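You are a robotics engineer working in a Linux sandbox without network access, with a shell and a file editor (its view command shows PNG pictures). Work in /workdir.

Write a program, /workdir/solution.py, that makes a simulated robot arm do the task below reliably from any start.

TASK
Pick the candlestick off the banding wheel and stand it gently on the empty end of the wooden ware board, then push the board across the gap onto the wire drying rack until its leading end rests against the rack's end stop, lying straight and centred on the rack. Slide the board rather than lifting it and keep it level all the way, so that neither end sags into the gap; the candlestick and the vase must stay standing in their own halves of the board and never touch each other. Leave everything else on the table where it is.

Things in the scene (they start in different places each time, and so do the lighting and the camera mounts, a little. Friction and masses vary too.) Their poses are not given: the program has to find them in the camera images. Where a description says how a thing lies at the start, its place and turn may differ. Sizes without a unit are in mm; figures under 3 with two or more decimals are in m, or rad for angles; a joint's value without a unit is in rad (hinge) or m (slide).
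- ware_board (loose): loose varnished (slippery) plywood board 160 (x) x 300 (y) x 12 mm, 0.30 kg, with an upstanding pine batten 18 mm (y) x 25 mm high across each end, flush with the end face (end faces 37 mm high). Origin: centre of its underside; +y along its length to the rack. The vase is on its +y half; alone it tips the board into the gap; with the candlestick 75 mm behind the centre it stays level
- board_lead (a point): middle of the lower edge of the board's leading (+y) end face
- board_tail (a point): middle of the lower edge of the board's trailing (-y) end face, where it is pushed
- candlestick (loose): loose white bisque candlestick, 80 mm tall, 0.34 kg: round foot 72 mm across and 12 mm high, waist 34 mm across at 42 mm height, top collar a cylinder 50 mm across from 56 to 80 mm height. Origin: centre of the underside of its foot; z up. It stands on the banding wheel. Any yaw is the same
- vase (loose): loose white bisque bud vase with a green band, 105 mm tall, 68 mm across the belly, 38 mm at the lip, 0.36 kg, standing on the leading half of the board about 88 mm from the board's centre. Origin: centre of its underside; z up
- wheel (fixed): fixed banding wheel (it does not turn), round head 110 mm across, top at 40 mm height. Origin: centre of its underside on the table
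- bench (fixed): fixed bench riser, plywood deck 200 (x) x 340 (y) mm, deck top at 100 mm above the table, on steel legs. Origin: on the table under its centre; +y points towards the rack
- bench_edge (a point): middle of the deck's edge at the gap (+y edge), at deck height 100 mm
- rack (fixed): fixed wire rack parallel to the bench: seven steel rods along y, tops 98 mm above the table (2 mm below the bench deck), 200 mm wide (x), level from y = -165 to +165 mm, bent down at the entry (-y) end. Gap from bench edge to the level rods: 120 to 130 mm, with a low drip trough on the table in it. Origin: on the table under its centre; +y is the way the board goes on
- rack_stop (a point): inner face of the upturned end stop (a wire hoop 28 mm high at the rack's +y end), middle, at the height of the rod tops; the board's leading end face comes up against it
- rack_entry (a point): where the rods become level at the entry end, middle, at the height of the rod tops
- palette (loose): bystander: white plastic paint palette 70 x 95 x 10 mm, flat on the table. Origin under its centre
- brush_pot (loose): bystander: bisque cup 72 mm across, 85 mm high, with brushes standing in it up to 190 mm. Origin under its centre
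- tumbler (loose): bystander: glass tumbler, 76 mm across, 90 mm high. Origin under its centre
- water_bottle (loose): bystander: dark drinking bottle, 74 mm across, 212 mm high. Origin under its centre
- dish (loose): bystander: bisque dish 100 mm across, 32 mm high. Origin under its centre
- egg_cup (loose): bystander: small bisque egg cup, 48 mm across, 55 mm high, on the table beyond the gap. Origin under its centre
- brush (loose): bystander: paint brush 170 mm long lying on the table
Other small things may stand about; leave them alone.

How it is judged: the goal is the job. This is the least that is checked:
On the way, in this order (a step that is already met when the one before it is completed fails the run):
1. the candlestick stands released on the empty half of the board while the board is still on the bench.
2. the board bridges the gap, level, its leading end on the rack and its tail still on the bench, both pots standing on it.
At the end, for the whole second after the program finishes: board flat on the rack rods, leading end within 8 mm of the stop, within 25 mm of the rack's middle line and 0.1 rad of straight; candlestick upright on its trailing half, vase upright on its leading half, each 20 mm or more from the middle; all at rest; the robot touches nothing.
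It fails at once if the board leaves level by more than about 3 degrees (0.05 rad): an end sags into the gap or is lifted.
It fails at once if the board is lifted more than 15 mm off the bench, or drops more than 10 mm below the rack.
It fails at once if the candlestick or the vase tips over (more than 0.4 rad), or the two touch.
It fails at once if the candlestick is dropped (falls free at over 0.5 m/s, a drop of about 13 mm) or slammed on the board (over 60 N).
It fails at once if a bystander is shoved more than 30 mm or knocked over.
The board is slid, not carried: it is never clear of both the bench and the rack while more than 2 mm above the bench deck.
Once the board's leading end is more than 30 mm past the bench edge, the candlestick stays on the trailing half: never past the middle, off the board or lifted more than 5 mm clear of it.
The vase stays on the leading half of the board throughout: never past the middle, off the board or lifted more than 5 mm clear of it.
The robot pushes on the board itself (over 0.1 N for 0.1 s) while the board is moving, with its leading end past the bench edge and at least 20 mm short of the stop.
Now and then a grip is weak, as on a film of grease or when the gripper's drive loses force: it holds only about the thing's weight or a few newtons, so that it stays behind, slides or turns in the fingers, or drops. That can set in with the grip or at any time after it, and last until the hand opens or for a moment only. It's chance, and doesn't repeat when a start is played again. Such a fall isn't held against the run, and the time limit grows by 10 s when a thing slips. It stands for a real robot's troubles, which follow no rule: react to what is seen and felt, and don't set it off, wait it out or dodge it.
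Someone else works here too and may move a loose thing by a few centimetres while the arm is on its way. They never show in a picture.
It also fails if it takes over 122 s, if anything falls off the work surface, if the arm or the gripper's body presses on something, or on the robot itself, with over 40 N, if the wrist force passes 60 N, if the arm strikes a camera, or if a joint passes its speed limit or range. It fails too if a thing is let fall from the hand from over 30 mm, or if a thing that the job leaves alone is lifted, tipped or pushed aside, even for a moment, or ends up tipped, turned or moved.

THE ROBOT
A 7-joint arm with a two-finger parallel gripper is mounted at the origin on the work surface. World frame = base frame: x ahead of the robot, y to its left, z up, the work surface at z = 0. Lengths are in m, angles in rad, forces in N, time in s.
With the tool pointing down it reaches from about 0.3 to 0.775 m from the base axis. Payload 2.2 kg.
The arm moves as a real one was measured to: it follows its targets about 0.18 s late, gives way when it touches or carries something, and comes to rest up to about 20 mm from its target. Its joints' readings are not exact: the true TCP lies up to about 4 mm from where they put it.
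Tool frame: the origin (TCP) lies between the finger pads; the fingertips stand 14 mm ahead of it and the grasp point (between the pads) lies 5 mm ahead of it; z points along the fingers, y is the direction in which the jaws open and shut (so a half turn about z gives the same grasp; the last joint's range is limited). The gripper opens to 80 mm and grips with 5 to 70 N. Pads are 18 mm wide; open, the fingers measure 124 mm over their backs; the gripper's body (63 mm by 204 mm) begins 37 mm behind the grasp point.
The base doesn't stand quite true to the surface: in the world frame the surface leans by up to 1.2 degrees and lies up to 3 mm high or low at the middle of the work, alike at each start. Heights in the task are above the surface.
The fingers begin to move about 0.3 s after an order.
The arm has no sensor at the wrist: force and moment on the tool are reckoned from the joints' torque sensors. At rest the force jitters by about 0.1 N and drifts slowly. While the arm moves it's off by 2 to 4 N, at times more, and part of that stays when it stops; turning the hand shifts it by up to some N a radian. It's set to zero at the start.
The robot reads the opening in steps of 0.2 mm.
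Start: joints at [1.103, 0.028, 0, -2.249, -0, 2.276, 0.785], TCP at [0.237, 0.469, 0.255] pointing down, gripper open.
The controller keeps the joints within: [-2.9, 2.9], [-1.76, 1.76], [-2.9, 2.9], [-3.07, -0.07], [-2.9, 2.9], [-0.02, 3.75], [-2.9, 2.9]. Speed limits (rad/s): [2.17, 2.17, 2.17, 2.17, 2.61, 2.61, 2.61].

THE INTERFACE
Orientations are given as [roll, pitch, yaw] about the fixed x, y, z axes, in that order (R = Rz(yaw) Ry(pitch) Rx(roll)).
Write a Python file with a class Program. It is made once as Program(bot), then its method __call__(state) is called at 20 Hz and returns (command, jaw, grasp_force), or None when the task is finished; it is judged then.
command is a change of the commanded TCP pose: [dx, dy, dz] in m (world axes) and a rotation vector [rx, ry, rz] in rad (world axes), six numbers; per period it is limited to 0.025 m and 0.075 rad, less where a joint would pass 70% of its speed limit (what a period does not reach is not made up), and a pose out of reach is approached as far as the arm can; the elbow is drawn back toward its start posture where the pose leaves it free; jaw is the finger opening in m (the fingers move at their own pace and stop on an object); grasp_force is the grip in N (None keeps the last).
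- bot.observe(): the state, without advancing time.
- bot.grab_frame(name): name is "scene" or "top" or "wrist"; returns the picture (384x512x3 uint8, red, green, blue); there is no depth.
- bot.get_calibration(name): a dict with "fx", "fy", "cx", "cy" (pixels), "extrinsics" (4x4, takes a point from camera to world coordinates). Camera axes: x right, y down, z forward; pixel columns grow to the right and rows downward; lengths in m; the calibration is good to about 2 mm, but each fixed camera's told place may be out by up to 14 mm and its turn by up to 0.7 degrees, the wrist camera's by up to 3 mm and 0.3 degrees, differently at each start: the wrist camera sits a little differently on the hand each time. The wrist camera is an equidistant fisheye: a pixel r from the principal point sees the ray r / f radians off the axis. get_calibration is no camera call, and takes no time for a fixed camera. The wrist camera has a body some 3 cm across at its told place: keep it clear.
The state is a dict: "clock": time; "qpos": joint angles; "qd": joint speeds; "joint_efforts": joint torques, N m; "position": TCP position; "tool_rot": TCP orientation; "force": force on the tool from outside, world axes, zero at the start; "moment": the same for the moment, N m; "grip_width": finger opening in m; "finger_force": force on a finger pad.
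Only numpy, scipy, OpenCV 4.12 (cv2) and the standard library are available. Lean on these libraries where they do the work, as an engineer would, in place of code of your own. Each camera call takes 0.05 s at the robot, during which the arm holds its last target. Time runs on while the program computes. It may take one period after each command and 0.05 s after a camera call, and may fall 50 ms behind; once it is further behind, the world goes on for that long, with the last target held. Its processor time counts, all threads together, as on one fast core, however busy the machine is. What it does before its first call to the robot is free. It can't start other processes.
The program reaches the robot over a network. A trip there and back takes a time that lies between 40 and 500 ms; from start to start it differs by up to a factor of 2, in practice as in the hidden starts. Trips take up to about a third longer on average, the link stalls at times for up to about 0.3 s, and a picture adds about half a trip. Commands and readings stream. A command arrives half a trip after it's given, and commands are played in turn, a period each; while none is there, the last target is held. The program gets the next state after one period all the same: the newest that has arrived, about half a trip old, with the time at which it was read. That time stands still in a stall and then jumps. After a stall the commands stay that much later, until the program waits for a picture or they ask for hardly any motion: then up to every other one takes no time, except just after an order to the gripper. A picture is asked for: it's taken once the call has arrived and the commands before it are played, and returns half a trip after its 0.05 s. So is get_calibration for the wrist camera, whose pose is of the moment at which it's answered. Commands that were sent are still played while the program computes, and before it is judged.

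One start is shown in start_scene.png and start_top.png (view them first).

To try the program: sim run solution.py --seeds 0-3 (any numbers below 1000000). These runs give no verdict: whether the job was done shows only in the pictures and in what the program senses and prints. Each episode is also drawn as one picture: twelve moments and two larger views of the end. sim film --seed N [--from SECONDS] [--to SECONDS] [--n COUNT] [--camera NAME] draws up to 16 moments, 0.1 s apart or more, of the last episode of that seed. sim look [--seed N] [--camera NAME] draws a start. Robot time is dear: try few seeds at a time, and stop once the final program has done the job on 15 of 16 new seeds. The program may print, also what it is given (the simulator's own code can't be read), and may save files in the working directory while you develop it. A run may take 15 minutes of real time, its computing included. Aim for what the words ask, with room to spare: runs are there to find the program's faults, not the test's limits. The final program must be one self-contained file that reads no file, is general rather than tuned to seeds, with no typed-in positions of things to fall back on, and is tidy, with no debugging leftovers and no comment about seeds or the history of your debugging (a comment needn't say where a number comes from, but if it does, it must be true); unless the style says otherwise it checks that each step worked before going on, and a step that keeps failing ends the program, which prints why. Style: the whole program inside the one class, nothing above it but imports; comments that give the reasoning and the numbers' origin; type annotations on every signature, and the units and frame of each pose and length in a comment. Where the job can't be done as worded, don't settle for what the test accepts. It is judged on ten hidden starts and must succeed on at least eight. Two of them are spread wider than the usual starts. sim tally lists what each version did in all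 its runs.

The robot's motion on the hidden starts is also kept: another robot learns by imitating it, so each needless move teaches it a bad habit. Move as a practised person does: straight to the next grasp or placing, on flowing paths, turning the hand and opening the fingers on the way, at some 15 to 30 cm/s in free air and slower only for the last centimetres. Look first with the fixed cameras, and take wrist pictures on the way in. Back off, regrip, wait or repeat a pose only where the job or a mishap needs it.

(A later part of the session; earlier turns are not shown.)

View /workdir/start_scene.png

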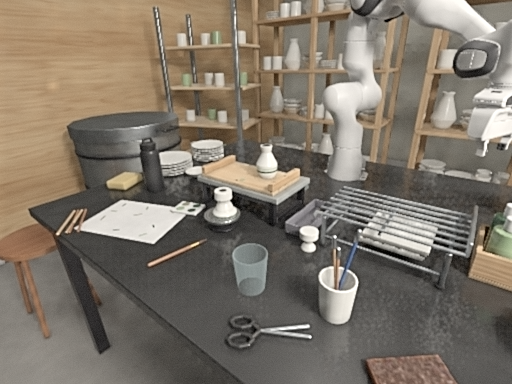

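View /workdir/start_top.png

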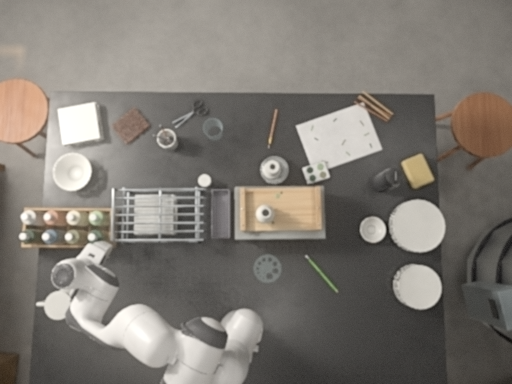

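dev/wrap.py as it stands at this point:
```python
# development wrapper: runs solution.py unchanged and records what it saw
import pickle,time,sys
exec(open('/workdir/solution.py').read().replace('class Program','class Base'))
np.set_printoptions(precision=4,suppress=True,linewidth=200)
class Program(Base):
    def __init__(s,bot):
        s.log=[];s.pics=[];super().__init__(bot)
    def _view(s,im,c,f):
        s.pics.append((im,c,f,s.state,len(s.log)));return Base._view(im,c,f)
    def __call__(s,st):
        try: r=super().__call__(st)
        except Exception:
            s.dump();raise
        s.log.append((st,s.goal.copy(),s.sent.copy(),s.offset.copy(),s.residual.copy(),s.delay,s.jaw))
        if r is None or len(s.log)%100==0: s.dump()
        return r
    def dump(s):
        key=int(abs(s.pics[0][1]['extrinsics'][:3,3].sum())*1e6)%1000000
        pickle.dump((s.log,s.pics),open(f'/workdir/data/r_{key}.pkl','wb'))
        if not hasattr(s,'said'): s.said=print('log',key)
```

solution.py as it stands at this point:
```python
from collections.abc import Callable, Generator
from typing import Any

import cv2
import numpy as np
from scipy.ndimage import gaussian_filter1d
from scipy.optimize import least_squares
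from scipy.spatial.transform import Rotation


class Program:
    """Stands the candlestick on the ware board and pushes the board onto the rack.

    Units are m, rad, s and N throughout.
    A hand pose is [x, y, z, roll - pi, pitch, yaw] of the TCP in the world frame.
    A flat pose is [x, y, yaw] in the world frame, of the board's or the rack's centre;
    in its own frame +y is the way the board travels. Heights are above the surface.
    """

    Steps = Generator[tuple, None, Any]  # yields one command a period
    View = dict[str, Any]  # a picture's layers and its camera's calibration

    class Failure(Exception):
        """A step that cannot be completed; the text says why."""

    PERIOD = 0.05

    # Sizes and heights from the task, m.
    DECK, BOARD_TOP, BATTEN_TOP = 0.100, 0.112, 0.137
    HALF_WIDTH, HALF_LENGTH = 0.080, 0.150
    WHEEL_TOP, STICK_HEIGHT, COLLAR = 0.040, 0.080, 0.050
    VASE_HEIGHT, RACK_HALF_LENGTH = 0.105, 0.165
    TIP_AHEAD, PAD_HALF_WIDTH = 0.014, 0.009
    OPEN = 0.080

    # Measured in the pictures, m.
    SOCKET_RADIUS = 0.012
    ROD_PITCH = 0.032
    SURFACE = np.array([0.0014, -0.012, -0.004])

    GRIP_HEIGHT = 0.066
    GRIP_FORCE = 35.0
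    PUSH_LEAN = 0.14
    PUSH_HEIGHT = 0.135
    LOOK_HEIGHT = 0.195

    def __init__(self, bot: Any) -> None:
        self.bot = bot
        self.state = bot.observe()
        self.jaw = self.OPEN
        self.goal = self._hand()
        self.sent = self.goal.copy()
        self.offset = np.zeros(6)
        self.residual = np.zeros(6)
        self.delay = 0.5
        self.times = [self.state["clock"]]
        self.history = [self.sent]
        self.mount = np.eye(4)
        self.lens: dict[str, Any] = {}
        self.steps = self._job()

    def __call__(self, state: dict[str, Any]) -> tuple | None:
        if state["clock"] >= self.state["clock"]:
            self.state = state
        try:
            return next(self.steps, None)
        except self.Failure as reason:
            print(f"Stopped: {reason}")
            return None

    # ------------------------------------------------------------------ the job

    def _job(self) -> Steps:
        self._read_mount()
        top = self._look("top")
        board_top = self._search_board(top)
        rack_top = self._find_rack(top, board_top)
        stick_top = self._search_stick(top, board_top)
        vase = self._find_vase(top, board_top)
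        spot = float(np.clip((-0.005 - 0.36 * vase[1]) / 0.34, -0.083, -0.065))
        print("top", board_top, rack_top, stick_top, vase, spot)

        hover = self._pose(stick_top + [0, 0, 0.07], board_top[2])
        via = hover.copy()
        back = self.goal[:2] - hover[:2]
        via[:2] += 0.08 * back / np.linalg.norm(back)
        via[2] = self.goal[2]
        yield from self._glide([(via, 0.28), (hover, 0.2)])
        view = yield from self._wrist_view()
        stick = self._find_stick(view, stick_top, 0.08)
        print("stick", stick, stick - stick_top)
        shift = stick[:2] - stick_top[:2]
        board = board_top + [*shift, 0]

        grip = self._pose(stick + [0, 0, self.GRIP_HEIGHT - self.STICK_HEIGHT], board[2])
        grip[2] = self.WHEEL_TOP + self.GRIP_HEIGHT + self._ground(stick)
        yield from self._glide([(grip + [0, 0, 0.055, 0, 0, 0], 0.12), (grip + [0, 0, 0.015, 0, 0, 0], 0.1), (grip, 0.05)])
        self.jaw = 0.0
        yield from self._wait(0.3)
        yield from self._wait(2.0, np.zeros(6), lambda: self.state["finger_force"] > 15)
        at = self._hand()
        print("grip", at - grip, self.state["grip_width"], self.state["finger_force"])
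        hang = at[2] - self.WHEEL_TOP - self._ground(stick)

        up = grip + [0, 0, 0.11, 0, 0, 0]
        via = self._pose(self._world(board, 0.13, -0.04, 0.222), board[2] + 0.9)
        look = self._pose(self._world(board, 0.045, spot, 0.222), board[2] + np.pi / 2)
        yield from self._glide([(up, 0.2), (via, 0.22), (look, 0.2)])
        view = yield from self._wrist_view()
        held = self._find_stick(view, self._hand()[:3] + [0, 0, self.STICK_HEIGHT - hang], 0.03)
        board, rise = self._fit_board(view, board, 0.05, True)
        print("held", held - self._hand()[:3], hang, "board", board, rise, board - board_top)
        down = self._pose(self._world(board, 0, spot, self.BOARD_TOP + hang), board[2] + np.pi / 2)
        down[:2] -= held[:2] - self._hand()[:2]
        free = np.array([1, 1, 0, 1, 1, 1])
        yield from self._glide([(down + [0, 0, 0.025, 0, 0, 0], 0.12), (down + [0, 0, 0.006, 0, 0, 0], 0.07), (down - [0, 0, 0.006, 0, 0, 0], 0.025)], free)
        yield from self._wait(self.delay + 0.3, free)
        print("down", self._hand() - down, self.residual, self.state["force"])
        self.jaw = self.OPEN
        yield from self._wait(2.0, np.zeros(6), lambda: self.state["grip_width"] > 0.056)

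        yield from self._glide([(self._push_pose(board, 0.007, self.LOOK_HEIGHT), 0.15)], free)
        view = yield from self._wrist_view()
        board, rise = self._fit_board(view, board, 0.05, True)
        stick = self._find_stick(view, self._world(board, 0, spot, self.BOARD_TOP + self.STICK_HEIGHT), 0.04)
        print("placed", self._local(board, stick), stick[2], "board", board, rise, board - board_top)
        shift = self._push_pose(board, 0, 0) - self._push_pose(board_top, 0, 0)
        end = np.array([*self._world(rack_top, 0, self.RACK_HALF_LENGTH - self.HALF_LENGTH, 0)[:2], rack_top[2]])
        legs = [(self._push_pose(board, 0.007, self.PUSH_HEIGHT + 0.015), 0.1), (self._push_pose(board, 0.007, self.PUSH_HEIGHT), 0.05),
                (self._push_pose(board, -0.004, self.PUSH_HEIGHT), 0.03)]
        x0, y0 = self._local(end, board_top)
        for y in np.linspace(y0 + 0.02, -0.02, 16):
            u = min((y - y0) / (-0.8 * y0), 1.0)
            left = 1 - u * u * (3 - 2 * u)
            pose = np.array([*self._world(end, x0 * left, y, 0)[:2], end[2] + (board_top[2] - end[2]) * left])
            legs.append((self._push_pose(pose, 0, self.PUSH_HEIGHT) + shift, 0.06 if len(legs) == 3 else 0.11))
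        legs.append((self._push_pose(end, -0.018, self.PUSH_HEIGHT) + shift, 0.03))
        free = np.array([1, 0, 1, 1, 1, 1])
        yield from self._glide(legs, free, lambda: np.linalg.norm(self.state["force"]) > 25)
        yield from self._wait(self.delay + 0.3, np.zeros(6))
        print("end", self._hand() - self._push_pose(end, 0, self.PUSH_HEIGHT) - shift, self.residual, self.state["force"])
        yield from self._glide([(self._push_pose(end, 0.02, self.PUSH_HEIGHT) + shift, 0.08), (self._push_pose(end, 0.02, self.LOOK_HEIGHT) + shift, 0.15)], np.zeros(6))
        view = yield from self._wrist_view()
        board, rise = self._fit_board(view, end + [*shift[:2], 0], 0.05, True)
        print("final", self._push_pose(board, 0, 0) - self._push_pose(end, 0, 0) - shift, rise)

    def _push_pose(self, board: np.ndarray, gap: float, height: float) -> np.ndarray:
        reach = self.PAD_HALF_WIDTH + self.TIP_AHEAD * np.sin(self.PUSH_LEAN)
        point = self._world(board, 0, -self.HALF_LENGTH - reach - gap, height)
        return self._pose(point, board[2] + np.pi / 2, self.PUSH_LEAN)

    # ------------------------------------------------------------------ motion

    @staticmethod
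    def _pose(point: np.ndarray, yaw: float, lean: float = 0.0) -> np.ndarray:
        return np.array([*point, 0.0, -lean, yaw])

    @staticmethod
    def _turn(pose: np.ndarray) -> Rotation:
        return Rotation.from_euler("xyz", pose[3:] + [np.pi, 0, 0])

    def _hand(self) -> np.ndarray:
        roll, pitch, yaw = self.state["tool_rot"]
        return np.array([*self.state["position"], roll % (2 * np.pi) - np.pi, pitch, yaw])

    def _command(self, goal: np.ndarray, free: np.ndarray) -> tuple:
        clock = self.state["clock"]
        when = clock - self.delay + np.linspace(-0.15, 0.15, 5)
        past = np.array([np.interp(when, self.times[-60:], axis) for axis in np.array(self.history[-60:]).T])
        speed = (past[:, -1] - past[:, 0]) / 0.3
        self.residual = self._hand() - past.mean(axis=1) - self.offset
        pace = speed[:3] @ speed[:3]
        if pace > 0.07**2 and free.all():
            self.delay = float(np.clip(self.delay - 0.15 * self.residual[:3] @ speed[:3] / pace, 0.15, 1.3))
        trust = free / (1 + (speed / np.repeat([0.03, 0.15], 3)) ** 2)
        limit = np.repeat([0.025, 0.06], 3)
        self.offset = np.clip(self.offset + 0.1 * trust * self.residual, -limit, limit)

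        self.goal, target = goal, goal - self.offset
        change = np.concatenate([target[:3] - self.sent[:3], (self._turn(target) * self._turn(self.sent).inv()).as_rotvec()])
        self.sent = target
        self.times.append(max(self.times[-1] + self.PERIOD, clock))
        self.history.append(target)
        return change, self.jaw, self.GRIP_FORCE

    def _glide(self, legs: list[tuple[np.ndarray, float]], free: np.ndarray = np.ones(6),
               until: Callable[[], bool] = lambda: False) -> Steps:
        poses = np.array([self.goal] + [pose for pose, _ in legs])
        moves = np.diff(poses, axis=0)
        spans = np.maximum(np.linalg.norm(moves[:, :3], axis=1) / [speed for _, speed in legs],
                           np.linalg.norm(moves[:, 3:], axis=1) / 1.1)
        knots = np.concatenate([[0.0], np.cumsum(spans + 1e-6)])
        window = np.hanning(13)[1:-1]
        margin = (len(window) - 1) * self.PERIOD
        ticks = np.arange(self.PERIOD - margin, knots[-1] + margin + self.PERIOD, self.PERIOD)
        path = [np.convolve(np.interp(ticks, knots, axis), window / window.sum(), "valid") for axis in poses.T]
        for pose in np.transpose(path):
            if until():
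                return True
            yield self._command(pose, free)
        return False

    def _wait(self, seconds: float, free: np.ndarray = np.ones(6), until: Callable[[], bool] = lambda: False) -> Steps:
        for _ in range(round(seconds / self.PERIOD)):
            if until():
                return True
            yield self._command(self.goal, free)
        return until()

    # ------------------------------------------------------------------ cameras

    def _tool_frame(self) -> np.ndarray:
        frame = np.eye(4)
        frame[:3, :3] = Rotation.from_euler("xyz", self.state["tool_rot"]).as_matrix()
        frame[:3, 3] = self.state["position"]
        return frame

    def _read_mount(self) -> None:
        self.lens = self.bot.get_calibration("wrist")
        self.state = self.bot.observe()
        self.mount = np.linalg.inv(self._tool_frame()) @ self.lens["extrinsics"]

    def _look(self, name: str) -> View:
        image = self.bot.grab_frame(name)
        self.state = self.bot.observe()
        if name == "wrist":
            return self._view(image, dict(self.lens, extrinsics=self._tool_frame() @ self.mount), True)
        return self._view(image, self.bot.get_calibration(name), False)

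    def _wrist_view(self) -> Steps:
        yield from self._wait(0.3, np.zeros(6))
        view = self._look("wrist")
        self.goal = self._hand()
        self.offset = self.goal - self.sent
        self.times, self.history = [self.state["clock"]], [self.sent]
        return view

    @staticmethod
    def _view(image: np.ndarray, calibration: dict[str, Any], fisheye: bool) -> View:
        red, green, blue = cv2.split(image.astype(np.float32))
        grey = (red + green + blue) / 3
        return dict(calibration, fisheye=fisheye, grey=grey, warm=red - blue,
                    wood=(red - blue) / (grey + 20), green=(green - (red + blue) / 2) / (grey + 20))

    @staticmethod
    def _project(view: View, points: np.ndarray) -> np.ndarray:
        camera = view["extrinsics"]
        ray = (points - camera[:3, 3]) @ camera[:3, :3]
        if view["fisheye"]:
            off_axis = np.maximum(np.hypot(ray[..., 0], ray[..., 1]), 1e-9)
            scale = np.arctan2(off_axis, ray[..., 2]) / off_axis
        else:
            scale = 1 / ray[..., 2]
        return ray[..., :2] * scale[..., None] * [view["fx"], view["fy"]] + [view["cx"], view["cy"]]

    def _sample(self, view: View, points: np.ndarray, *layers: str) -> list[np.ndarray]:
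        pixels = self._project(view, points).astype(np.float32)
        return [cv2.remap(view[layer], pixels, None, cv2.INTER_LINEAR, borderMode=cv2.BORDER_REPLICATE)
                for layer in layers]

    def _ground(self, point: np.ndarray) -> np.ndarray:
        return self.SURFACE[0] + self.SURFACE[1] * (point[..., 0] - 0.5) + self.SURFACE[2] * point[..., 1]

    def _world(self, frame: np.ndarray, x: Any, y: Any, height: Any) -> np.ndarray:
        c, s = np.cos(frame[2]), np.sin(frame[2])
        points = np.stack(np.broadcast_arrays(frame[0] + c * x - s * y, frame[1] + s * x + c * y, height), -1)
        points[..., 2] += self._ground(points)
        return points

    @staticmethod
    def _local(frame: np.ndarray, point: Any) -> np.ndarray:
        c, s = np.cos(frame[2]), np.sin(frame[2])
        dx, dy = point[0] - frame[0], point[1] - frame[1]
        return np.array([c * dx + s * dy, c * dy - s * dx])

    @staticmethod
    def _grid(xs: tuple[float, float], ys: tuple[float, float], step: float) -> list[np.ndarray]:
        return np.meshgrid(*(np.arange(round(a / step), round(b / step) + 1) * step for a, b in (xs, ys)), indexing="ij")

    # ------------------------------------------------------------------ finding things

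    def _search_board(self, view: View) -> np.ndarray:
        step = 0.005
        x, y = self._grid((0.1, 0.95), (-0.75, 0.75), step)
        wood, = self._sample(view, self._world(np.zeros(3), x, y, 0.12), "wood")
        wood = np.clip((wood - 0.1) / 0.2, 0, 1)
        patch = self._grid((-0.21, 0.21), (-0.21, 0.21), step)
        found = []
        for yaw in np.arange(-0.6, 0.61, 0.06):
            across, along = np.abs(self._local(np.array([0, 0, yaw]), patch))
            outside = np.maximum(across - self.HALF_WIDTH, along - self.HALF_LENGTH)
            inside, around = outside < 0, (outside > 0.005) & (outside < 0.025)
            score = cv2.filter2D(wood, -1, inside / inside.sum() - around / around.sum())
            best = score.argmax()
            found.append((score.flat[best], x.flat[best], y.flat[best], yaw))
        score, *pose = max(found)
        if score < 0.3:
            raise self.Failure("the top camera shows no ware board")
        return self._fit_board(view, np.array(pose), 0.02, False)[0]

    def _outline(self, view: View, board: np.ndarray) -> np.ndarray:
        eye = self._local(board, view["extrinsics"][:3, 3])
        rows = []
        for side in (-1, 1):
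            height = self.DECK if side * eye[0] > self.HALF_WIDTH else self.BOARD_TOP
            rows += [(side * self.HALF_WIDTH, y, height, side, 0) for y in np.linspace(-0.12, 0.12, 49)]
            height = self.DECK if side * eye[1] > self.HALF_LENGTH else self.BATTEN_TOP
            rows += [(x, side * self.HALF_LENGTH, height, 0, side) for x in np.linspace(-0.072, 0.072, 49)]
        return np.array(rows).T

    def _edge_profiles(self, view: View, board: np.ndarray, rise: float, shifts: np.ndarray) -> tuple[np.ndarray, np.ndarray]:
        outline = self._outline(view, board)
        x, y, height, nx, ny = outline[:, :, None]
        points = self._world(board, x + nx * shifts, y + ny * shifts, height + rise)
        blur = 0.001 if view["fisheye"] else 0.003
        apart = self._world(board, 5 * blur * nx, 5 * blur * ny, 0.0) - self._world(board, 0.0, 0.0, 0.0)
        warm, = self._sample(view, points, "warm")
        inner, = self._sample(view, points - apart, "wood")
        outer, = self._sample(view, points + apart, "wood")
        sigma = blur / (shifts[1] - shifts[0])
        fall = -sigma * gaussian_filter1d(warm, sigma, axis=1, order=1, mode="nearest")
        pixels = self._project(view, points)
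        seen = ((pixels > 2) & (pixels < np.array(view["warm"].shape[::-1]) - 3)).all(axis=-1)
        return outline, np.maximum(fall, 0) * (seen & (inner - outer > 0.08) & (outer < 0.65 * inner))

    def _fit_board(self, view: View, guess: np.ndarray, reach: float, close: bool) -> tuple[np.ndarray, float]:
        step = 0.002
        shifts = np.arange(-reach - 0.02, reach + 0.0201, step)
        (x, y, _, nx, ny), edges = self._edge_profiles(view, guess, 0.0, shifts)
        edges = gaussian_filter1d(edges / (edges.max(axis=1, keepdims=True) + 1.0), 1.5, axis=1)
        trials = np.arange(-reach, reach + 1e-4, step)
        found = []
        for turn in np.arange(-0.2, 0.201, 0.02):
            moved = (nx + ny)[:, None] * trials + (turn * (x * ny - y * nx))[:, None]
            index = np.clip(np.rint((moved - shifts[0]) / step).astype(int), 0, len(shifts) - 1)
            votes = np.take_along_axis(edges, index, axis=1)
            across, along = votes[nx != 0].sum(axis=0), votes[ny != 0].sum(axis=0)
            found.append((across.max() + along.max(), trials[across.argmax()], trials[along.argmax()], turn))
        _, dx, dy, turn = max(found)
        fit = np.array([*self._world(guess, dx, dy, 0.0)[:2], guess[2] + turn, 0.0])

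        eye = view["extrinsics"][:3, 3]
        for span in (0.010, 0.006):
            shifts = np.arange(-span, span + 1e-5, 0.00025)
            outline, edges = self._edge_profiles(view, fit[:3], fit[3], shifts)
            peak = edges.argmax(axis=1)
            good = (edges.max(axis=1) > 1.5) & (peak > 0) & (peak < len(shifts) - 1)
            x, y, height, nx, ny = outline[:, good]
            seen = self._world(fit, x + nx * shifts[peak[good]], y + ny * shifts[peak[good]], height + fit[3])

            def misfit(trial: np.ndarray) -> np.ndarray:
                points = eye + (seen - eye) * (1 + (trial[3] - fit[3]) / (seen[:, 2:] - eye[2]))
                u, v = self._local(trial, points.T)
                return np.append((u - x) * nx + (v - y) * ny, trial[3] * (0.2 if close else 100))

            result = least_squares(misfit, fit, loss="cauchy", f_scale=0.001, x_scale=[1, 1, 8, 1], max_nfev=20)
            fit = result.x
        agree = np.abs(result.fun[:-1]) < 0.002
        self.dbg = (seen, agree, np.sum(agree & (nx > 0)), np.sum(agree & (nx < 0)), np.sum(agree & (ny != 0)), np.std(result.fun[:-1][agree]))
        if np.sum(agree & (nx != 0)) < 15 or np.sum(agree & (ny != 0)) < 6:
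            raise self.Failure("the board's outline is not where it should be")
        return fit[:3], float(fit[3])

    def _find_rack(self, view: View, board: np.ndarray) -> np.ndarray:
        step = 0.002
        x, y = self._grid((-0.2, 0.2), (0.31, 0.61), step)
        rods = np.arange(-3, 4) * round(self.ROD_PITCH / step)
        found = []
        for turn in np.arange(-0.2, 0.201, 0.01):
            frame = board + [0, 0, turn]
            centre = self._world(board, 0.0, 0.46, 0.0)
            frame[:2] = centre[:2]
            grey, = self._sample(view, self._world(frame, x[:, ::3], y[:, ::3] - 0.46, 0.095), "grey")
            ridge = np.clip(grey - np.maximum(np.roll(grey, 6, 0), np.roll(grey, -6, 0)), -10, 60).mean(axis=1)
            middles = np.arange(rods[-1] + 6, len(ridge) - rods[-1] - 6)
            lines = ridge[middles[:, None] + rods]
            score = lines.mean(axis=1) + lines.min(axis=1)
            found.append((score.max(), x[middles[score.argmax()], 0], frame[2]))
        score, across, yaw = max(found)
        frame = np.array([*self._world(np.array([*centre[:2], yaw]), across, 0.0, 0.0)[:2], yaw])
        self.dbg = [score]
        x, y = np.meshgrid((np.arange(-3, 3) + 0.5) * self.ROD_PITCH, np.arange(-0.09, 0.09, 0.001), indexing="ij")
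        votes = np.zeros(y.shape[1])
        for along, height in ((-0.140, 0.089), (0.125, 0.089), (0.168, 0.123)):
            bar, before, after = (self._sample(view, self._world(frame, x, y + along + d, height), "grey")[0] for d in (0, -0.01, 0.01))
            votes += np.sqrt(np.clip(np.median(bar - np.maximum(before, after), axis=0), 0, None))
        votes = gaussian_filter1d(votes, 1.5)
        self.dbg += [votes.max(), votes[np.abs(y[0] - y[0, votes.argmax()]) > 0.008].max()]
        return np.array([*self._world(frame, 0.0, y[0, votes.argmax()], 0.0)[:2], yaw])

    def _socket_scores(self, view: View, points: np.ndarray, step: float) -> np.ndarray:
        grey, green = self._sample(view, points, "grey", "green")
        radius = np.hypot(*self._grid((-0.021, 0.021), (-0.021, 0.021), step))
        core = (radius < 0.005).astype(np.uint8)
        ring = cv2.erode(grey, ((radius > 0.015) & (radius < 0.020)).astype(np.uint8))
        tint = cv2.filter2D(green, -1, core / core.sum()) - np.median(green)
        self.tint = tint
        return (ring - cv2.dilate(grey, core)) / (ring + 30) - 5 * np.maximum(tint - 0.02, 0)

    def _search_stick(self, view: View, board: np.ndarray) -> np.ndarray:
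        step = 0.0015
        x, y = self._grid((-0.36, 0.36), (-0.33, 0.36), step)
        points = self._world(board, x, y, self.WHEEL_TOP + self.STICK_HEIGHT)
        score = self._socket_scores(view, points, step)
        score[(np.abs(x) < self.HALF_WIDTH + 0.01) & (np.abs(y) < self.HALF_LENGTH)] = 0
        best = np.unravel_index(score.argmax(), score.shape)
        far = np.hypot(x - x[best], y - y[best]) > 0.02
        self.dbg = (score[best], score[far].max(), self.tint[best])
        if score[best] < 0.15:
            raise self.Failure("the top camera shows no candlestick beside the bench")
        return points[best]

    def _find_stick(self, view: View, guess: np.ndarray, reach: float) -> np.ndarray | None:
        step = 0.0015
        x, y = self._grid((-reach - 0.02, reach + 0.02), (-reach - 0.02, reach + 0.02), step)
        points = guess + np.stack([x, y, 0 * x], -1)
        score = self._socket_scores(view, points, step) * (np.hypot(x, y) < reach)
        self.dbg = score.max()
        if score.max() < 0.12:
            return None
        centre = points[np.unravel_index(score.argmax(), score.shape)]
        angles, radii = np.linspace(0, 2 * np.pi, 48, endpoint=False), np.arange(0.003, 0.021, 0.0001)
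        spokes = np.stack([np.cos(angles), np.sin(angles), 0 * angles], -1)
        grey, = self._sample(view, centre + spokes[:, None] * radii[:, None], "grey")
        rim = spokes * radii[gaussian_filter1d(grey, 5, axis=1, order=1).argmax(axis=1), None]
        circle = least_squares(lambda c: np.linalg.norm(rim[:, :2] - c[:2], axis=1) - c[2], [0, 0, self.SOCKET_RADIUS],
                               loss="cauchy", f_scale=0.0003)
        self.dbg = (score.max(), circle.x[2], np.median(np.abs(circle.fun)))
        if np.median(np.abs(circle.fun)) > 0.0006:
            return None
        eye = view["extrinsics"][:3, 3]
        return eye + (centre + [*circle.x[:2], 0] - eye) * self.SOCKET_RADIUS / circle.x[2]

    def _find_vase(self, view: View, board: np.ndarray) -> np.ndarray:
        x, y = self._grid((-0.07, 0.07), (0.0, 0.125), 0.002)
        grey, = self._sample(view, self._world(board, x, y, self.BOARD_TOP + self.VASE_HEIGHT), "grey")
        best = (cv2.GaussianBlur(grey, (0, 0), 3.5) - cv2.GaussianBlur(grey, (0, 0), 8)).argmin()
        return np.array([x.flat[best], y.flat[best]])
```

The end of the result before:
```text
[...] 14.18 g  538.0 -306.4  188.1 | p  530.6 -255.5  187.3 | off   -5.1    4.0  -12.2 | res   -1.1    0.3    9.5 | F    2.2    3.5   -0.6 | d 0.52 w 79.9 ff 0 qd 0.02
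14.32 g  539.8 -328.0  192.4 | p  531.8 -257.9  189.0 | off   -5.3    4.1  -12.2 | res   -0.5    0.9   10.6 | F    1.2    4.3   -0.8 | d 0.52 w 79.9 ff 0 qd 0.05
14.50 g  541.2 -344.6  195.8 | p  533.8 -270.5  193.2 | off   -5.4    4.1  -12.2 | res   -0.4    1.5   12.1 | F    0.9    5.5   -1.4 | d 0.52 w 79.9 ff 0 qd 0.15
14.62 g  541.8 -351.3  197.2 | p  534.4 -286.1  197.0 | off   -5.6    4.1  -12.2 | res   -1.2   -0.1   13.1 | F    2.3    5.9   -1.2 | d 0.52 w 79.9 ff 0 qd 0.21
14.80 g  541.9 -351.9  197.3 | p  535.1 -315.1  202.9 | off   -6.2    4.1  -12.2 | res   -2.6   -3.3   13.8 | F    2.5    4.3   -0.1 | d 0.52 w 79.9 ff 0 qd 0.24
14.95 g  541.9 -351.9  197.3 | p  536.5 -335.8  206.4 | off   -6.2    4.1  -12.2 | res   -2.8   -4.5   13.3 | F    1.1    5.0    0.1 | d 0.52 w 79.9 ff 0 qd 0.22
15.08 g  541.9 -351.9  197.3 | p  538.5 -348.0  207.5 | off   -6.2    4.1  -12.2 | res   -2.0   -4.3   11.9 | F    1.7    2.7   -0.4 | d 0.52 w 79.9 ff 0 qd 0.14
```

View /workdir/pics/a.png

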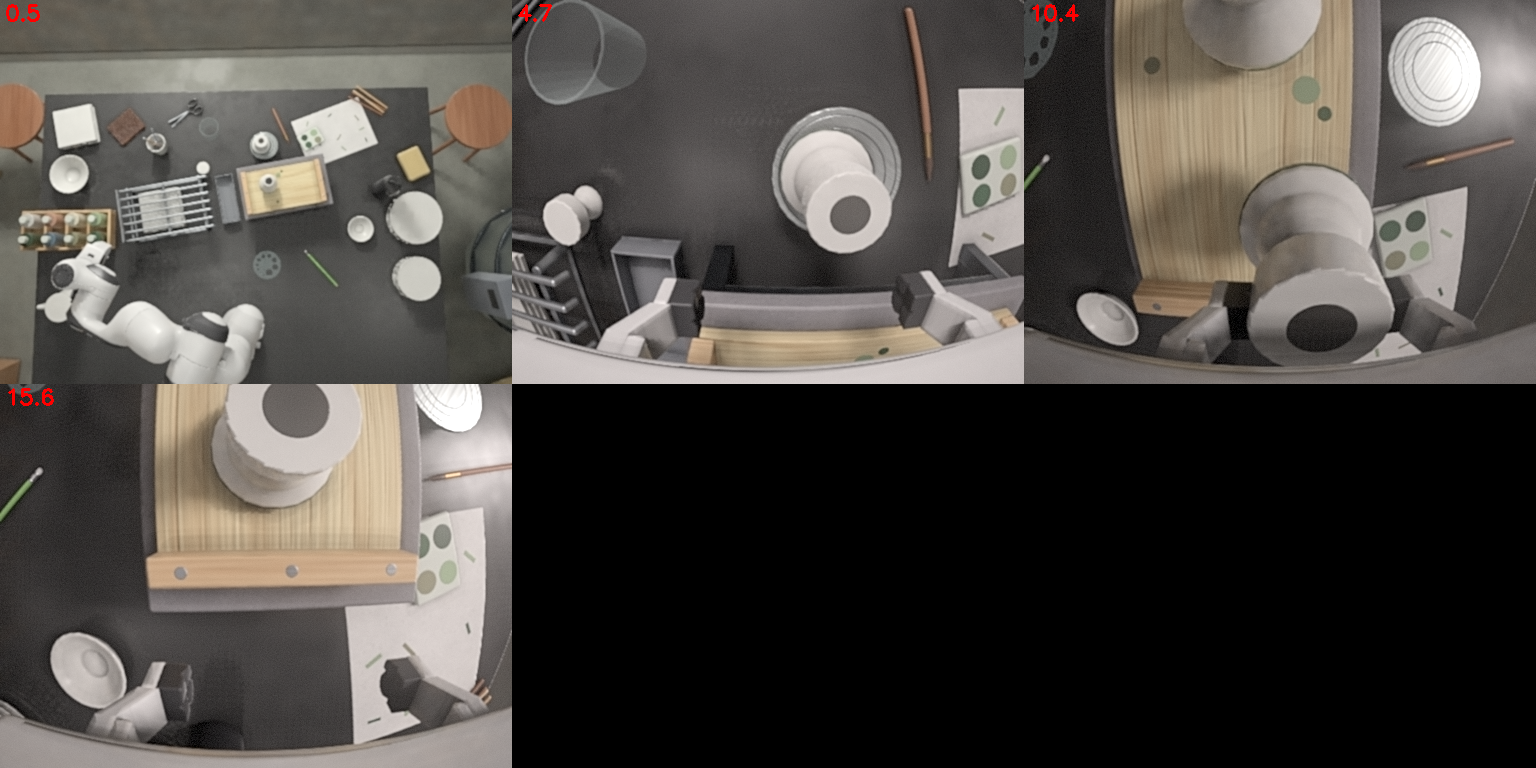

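```bash
cd /workdir; python3 - <<'E'
s=open('solution.py').read()
a=s.index('    def _job(self)');b=s.index('    def _push_pose')
s=s[:a]+'''    def _job(self) -> Steps:
        self._read_mount()
        top = self._look("top")
        self.board = self.board_top = self._search_board(top)
        rack = self._find_rack(top, self.board)
        vase = self._find_vase(top, self.board)
        stick = self._search_stick(top, self.board)
        spot = float(np.clip((-0.005 - 0.36 * vase[1]) / 0.34, -0.083, -0.065))
        print("top", self.board, rack, stick, vase, spot)

        for attempt in range(self.TRIES):
            seen = yield from self._approach(stick)
            if attempt == 0:
                self.board = self.board + [*(seen - stick)[:2], 0]
                print("shift", seen - stick)
            stick = seen
            try:
                if not self._well_placed(stick, spot):
                    yield from self._grip(stick)
                    held = yield from self._carry(stick)
                    yield from self._set_down(held, spot)
                stick = yield from self._inspect(spot)
            except self.Slip as slip:
                print(f"{slip.args[0]}; looking for it again", self.state["clock"])
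                stick = slip.args[1]
                yield from self._release()
                continue
            if self._well_placed(stick, spot):
                break
        else:
            raise self.Failure(f"the candlestick is not in its place after {self.TRIES} tries")
        yield from self._push(rack)

    def _on_board(self, stick: np.ndarray) -> bool:
        x, y = self._local(self.board, stick)
        return abs(x) < self.HALF_WIDTH and abs(y) < self.HALF_LENGTH and stick[2] > self.DECK + 0.05

    def _well_placed(self, stick: np.ndarray, spot: float) -> bool:
        x, y = self._local(self.board, stick)
        rise = stick[2] - self._ground(stick) - self.BOARD_TOP - self.STICK_HEIGHT
        return abs(x) < 0.03 and abs(y - spot) < 0.015 and abs(rise) < 0.01

    def _grip_yaw(self, stick: np.ndarray) -> float:
        return self.board[2] + (np.pi / 2 if self._on_board(stick) else 0.0)

    def _approach(self, stick: np.ndarray) -> Steps:
        hover = self._pose(np.array([*stick[:2], max(stick[2] + 0.07, self.LOOK_HEIGHT)]), self._grip_yaw(stick))
        back = self.goal[:2] - hover[:2]
        legs = [(hover, 0.2)]
        if np.linalg.norm(back) > 0.1:
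            via = hover.copy()
            via[:2] += 0.08 * back / np.linalg.norm(back)
            via[2] = max(self.goal[2], hover[2])
            legs.insert(0, (via, 0.28))
        yield from self._glide(legs)
        view = yield from self._wrist_view()
        for support in (self.WHEEL_TOP, self.BOARD_TOP, 0.0):
            height = support + self.STICK_HEIGHT + self._ground(stick)
            seen = self._find_stick(view, np.array([*stick[:2], height]), 0.1)
            if seen is not None and abs(seen[2] - height) < 0.015:
                print("stick", seen, height)
                eye = view["extrinsics"][:3, 3]
                return eye + (seen - eye) * (height - eye[2]) / (seen[2] - eye[2])
        raise self.Failure("the wrist camera shows no standing candlestick")

    def _grip(self, stick: np.ndarray) -> Steps:
        grip = self._pose(stick - [0, 0, self.GRIP_DEPTH], self._grip_yaw(stick))
        yield from self._glide([(self._raised(grip, 0.058), 0.12), (self._raised(grip, 0.015), 0.1), (grip, 0.05)])
        self.jaw = 0.0
        yield from self._wait(0.4)
        firm = yield from self._wait(1.5 + self.delay, self.HOLD, lambda: self.state["finger_force"] > 0.6 * self.GRIP_FORCE)
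        print("grip", self._hand() - grip, self.state["grip_width"], self.state["finger_force"])
        if not firm or abs(self.state["grip_width"] - self.COLLAR) > 0.004 or self._hand()[2] - grip[2] > 0.014:
            raise self.Slip("The grip on the candlestick is not sound", stick)

    def _lost(self) -> bool:
        return self.state["grip_width"] < self.COLLAR - 0.006

    def _carry(self, stick: np.ndarray) -> Steps:
        held = stick - self._hand()[:3]
        across = self.board[2] + np.pi / 2
        look = self._pose(self._world(self.board, 0.045, -0.085, self.CARRY_HEIGHT), across)
        up = np.array([*self.goal[:2], look[2] - 0.005, *self.goal[3:]])
        legs = [(up, 0.2), (look, 0.2)]
        if not self._on_board(stick):
            legs.insert(1, (self._pose(self._world(self.board, 0.13, -0.06, self.CARRY_HEIGHT), across - 0.55), 0.22))
        self.offset[2] -= self.SAG
        self.goal[2] -= self.SAG
        if not (yield from self._glide(legs, self.FREE, self._lost)):
            view = yield from self._wrist_view()
            seen = self._find_stick(view, self._hand()[:3] + [0, 0, held[2]], 0.03)
            self._update_board(view)
            if seen is not None and not self._lost():
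                print("held", seen - self._hand()[:3], held, "board", self.board - self.board_top)
                seen -= self._hand()[:3]
                return np.array([*seen[:2], seen[2] if abs(seen[2] - held[2]) > 0.004 else held[2]])
        raise self.Slip("The candlestick slipped out", self._below_hand(stick))

    def _below_hand(self, stick: np.ndarray) -> np.ndarray:
        point = self._hand()[:3]
        return np.array([*point[:2], self.BOARD_TOP + self.STICK_HEIGHT if self._on_board(point) else stick[2]])

    def _set_down(self, held: np.ndarray, spot: float) -> Steps:
        stick = self._world(self.board, 0, spot, self.BOARD_TOP + self.STICK_HEIGHT)
        down = self._pose(stick - held, self.board[2] + np.pi / 2)
        level = np.array([1, 1, 0, 1, 1, 1])
        legs = [(self._raised(down, 0.022), 0.12), (self._raised(down, 0.006), 0.07), (self._raised(down, -0.007), 0.025)]
        for _ in range(3):
            if not (yield from self._glide(legs, level, self._lost)):
                yield from self._wait(self.delay, self.HOLD, self._lost)
            if self._lost():
                raise self.Slip("The candlestick slipped out", stick)
            print("down", self._hand() - down, self.residual, self.state["force"], self.state["qd"])
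            if self._hand()[2] - self.goal[2] > 0.005 and self._hand()[2] - down[2] < 0.005 or self.residual[2] > 0.009:
                break
            legs = [(self._raised(self.goal, -0.005), 0.025)]
        else:
            raise self.Failure("the candlestick does not come down on the board")
        self.jaw = self.OPEN
        yield self._command(self.goal, self.HOLD)
        self._update_board_top()
        yield from self._release()

    def _release(self) -> Steps:
        self.jaw = self.OPEN
        if not (yield from self._wait(2.5 + self.delay, self.HOLD, lambda: self.state["grip_width"] > self.COLLAR + 0.004)):
            raise self.Failure("the fingers do not open")
        self._rebase()

    def _inspect(self, spot: float) -> Steps:
        before = self.board
        yield from self._glide([(self._push_pose(before, -0.018, self.LOOK_HEIGHT + 0.01), 0.15)])
        view = yield from self._wrist_view()
        self._update_board(view)
        if np.linalg.norm((self.board - before)[:2]) > 0.012:
            self._update_board_top()
        expected = self._world(self.board, 0, spot, self.BOARD_TOP + self.STICK_HEIGHT)
        stick = self._find_stick(view, expected, 0.06)
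        if stick is None:
            raise self.Slip("The candlestick does not stand where it was put", expected)
        print("placed", self._local(self.board, stick), stick[2], "board", self.board - self.board_top)
        return stick

    def _update_board(self, view: View) -> None:
        board = self._fit_board(view, self.board, 0.06)
        if board is None:
            raise self.Failure("the wrist camera does not show the board's outline")
        self.board = board

    def _update_board_top(self) -> None:
        board = self._fit_board(self._look("top"), self.board_top, 0.06)
        print("T2", None if board is None else board - self.board_top)
        if board is not None and (np.abs(board - self.board_top) > [0.005, 0.005, 0.03]).any():
            self.board_top = board

    def _push(self, rack: np.ndarray) -> Steps:
        shift = self._push_pose(self.board, 0, 0) - self._push_pose(self.board_top, 0, 0)
        end = np.array([*self._world(rack, 0, self.RACK_HALF_LENGTH - self.HALF_LENGTH, 0)[:2], rack[2]])
        legs = [(self._push_pose(self.board, 0.007, self.LOOK_HEIGHT - 0.015), 0.12),
                (self._push_pose(self.board, 0.007, self.PUSH_HEIGHT + 0.015), 0.1),
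                (self._push_pose(self.board, 0.007, self.PUSH_HEIGHT), 0.05),
                (self._push_pose(self.board, -0.004, self.PUSH_HEIGHT), 0.03)]
        x0, y0 = self._local(end, self.board_top)
        for y in np.linspace(y0 + 0.02, -0.02, 16):
            u = min((y - y0) / (-0.8 * y0), 1.0)
            left = 1 - u * u * (3 - 2 * u)
            pose = np.array([*self._world(end, x0 * left, y, 0)[:2], end[2] + (self.board_top[2] - end[2]) * left])
            legs.append((self._push_pose(pose, 0, self.PUSH_HEIGHT) + shift, 0.06 if len(legs) == 4 else 0.11))
        legs.append((self._push_pose(end, -0.018, self.PUSH_HEIGHT) + shift, 0.03))
        free = np.array([1, 0, 1, 1, 1, 1])
        yield from self._glide(legs, free, lambda: np.linalg.norm(self.state["force"]) > 25)
        yield from self._wait(self.delay + 0.3, np.zeros(6))
        print("end", self._hand() - self._push_pose(end, 0, self.PUSH_HEIGHT) - shift, self.residual, self.state["force"])
        yield from self._glide([(self._push_pose(end, 0.02, self.PUSH_HEIGHT) + shift, 0.08), (self._push_pose(end, 0.0, self.LOOK_HEIGHT+.03) + shift, 0.15)], np.zeros(6))
        view = yield from self._wrist_view()
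        board = self._fit_board(view, end + [*shift[:2], 0], 0.05)
        print("final", self._push_pose(board, 0, 0) - self._push_pose(end, 0, 0) - shift)
        board = self._fit_board(self._look("top"), end, 0.05)
        print("final top", self._local(end, board), board[2] - end[2])

    @staticmethod
    def _raised(pose: np.ndarray, by: float) -> np.ndarray:
        return pose + [0, 0, by, 0, 0, 0]

    def _rebase(self) -> None:
        self.goal = self._hand()
        self.offset = self.goal - self.sent
        self.times, self.history = [self.state["clock"]], [self.sent]

'''+s[b:]
s=s.replace('''        self.goal = self._hand()
        self.offset = self.goal - self.sent
        self.times, self.history = [self.state["clock"]], [self.sent]
        return view''','''        self._rebase()
        return view''')
s=s.replace('''    PERIOD = 0.05
''','''    class Slip(Exception):
        """The candlestick is not in the hand as it should be."""

    PERIOD = 0.05
    TRIES = 4
    FREE, HOLD = np.ones(6), np.zeros(6)
    SAG = 0.005
    CARRY_HEIGHT = 0.222
''').replace("GRIP_HEIGHT = 0.066","GRIP_DEPTH = 0.017").replace("PUSH_HEIGHT = 0.135","PUSH_HEIGHT = 0.134")
s=s.replace("reach: float, close: bool) -> tuple[np.ndarray, float]:","reach: float) -> np.ndarray | None:").replace("if close else","if view[\"fisheye\"] else")
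s=s.replace('''            raise self.Failure("the board's outline is not where it should be")
        return fit[:3], float(fit[3])''','''            return None
        print("   fit", self.dbg[2:], round(fit[3],4))
        return fit[:3]''').replace("np.array(pose), 0.02, False)[0]","np.array(pose), 0.02)")
open('solution.py','w').write(s)
E
sed -i 's/^np.set_printoptions(precision=4,suppress=True,linewidth=200)/np.set_printoptions(precision=4,suppress=True,linewidth=200,legacy="1.25")/' dev/wrap.py
sim run dev/wrap.py --seeds 0
```

```text
seed 0: ran (30.31 s, 0.16 s of it while the program computed)
  peaks (forces smoothed over 0.04 s; joint_speed as a share of its limit): {'wrist_N': 5.64, 'joint_speed': 0.48}
  printed:
       fit (49, 49, 98, 0.00025461760228721674) 0.0
    top [ 0.4767 -0.2565 -0.2281] [ 0.5544  0.2147 -0.1781] [ 0.6386 -0.2555  0.1208] [-0.006  0.044] -0.065
    stick [ 0.627  -0.2598  0.1174] 0.1207589421493203
    shift [-0.0096 -0.0041  0.    ]
    log 35889
    grip [ 0.0023 -0.0012  0.0027  0.0029  0.0035  0.0173] 0.049032 35.04661984871291
       fit (26, 38, 17, 0.00040405628449253285) -0.0009
    held [-0.0005 -0.0029  0.0148] [-0.0023  0.0012  0.0143] board [-0.0069 -0.0096 -0.0214]
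    down [-0.0038  0.003   0.0015 -0.003   0.0055  0.0019] [-0.0036  0.0028  0.0084 -0.003   0.0053  0.0018] [-3.7594  0.8603 -0.6721] [ 0.0149 -0.0004 -0.0104 -0.0001  0.0006  0.0031 -0.0013]
       fit (37, 10, 49, 0.00026079477139770554) 0.0
    T2 [0.0021 0.0023 0.0092]
       fit (26, 25, 49, 0.0002654995512318716) -0.0023
    placed [-0.0025 -0.0638] 0.1921172386281284 board [-0.0063 -0.0086 -0.0099]
    end [ 0.0004  0.0041  0.0025 -0.0098 -0.0004  0.0013] [-0.0028 -0.0137  0.0026 -0.0097 -0.0006  0.0012] [-7.2296 -4.12    2.4589]
       fit (24, 24, 49, 0.00020026630510695248) -0.0033
    final [-0.0059 -0.0004  0.0001  0.      0.      0.0022]
       fit (48, 27, 49, 0.0004075193797100662) 0.0
    final top [-0.0051  0.    ] 0.018307290868505743
seed 0 drawn, picture: /workdir/pics/film_6_0.png
1 run
```

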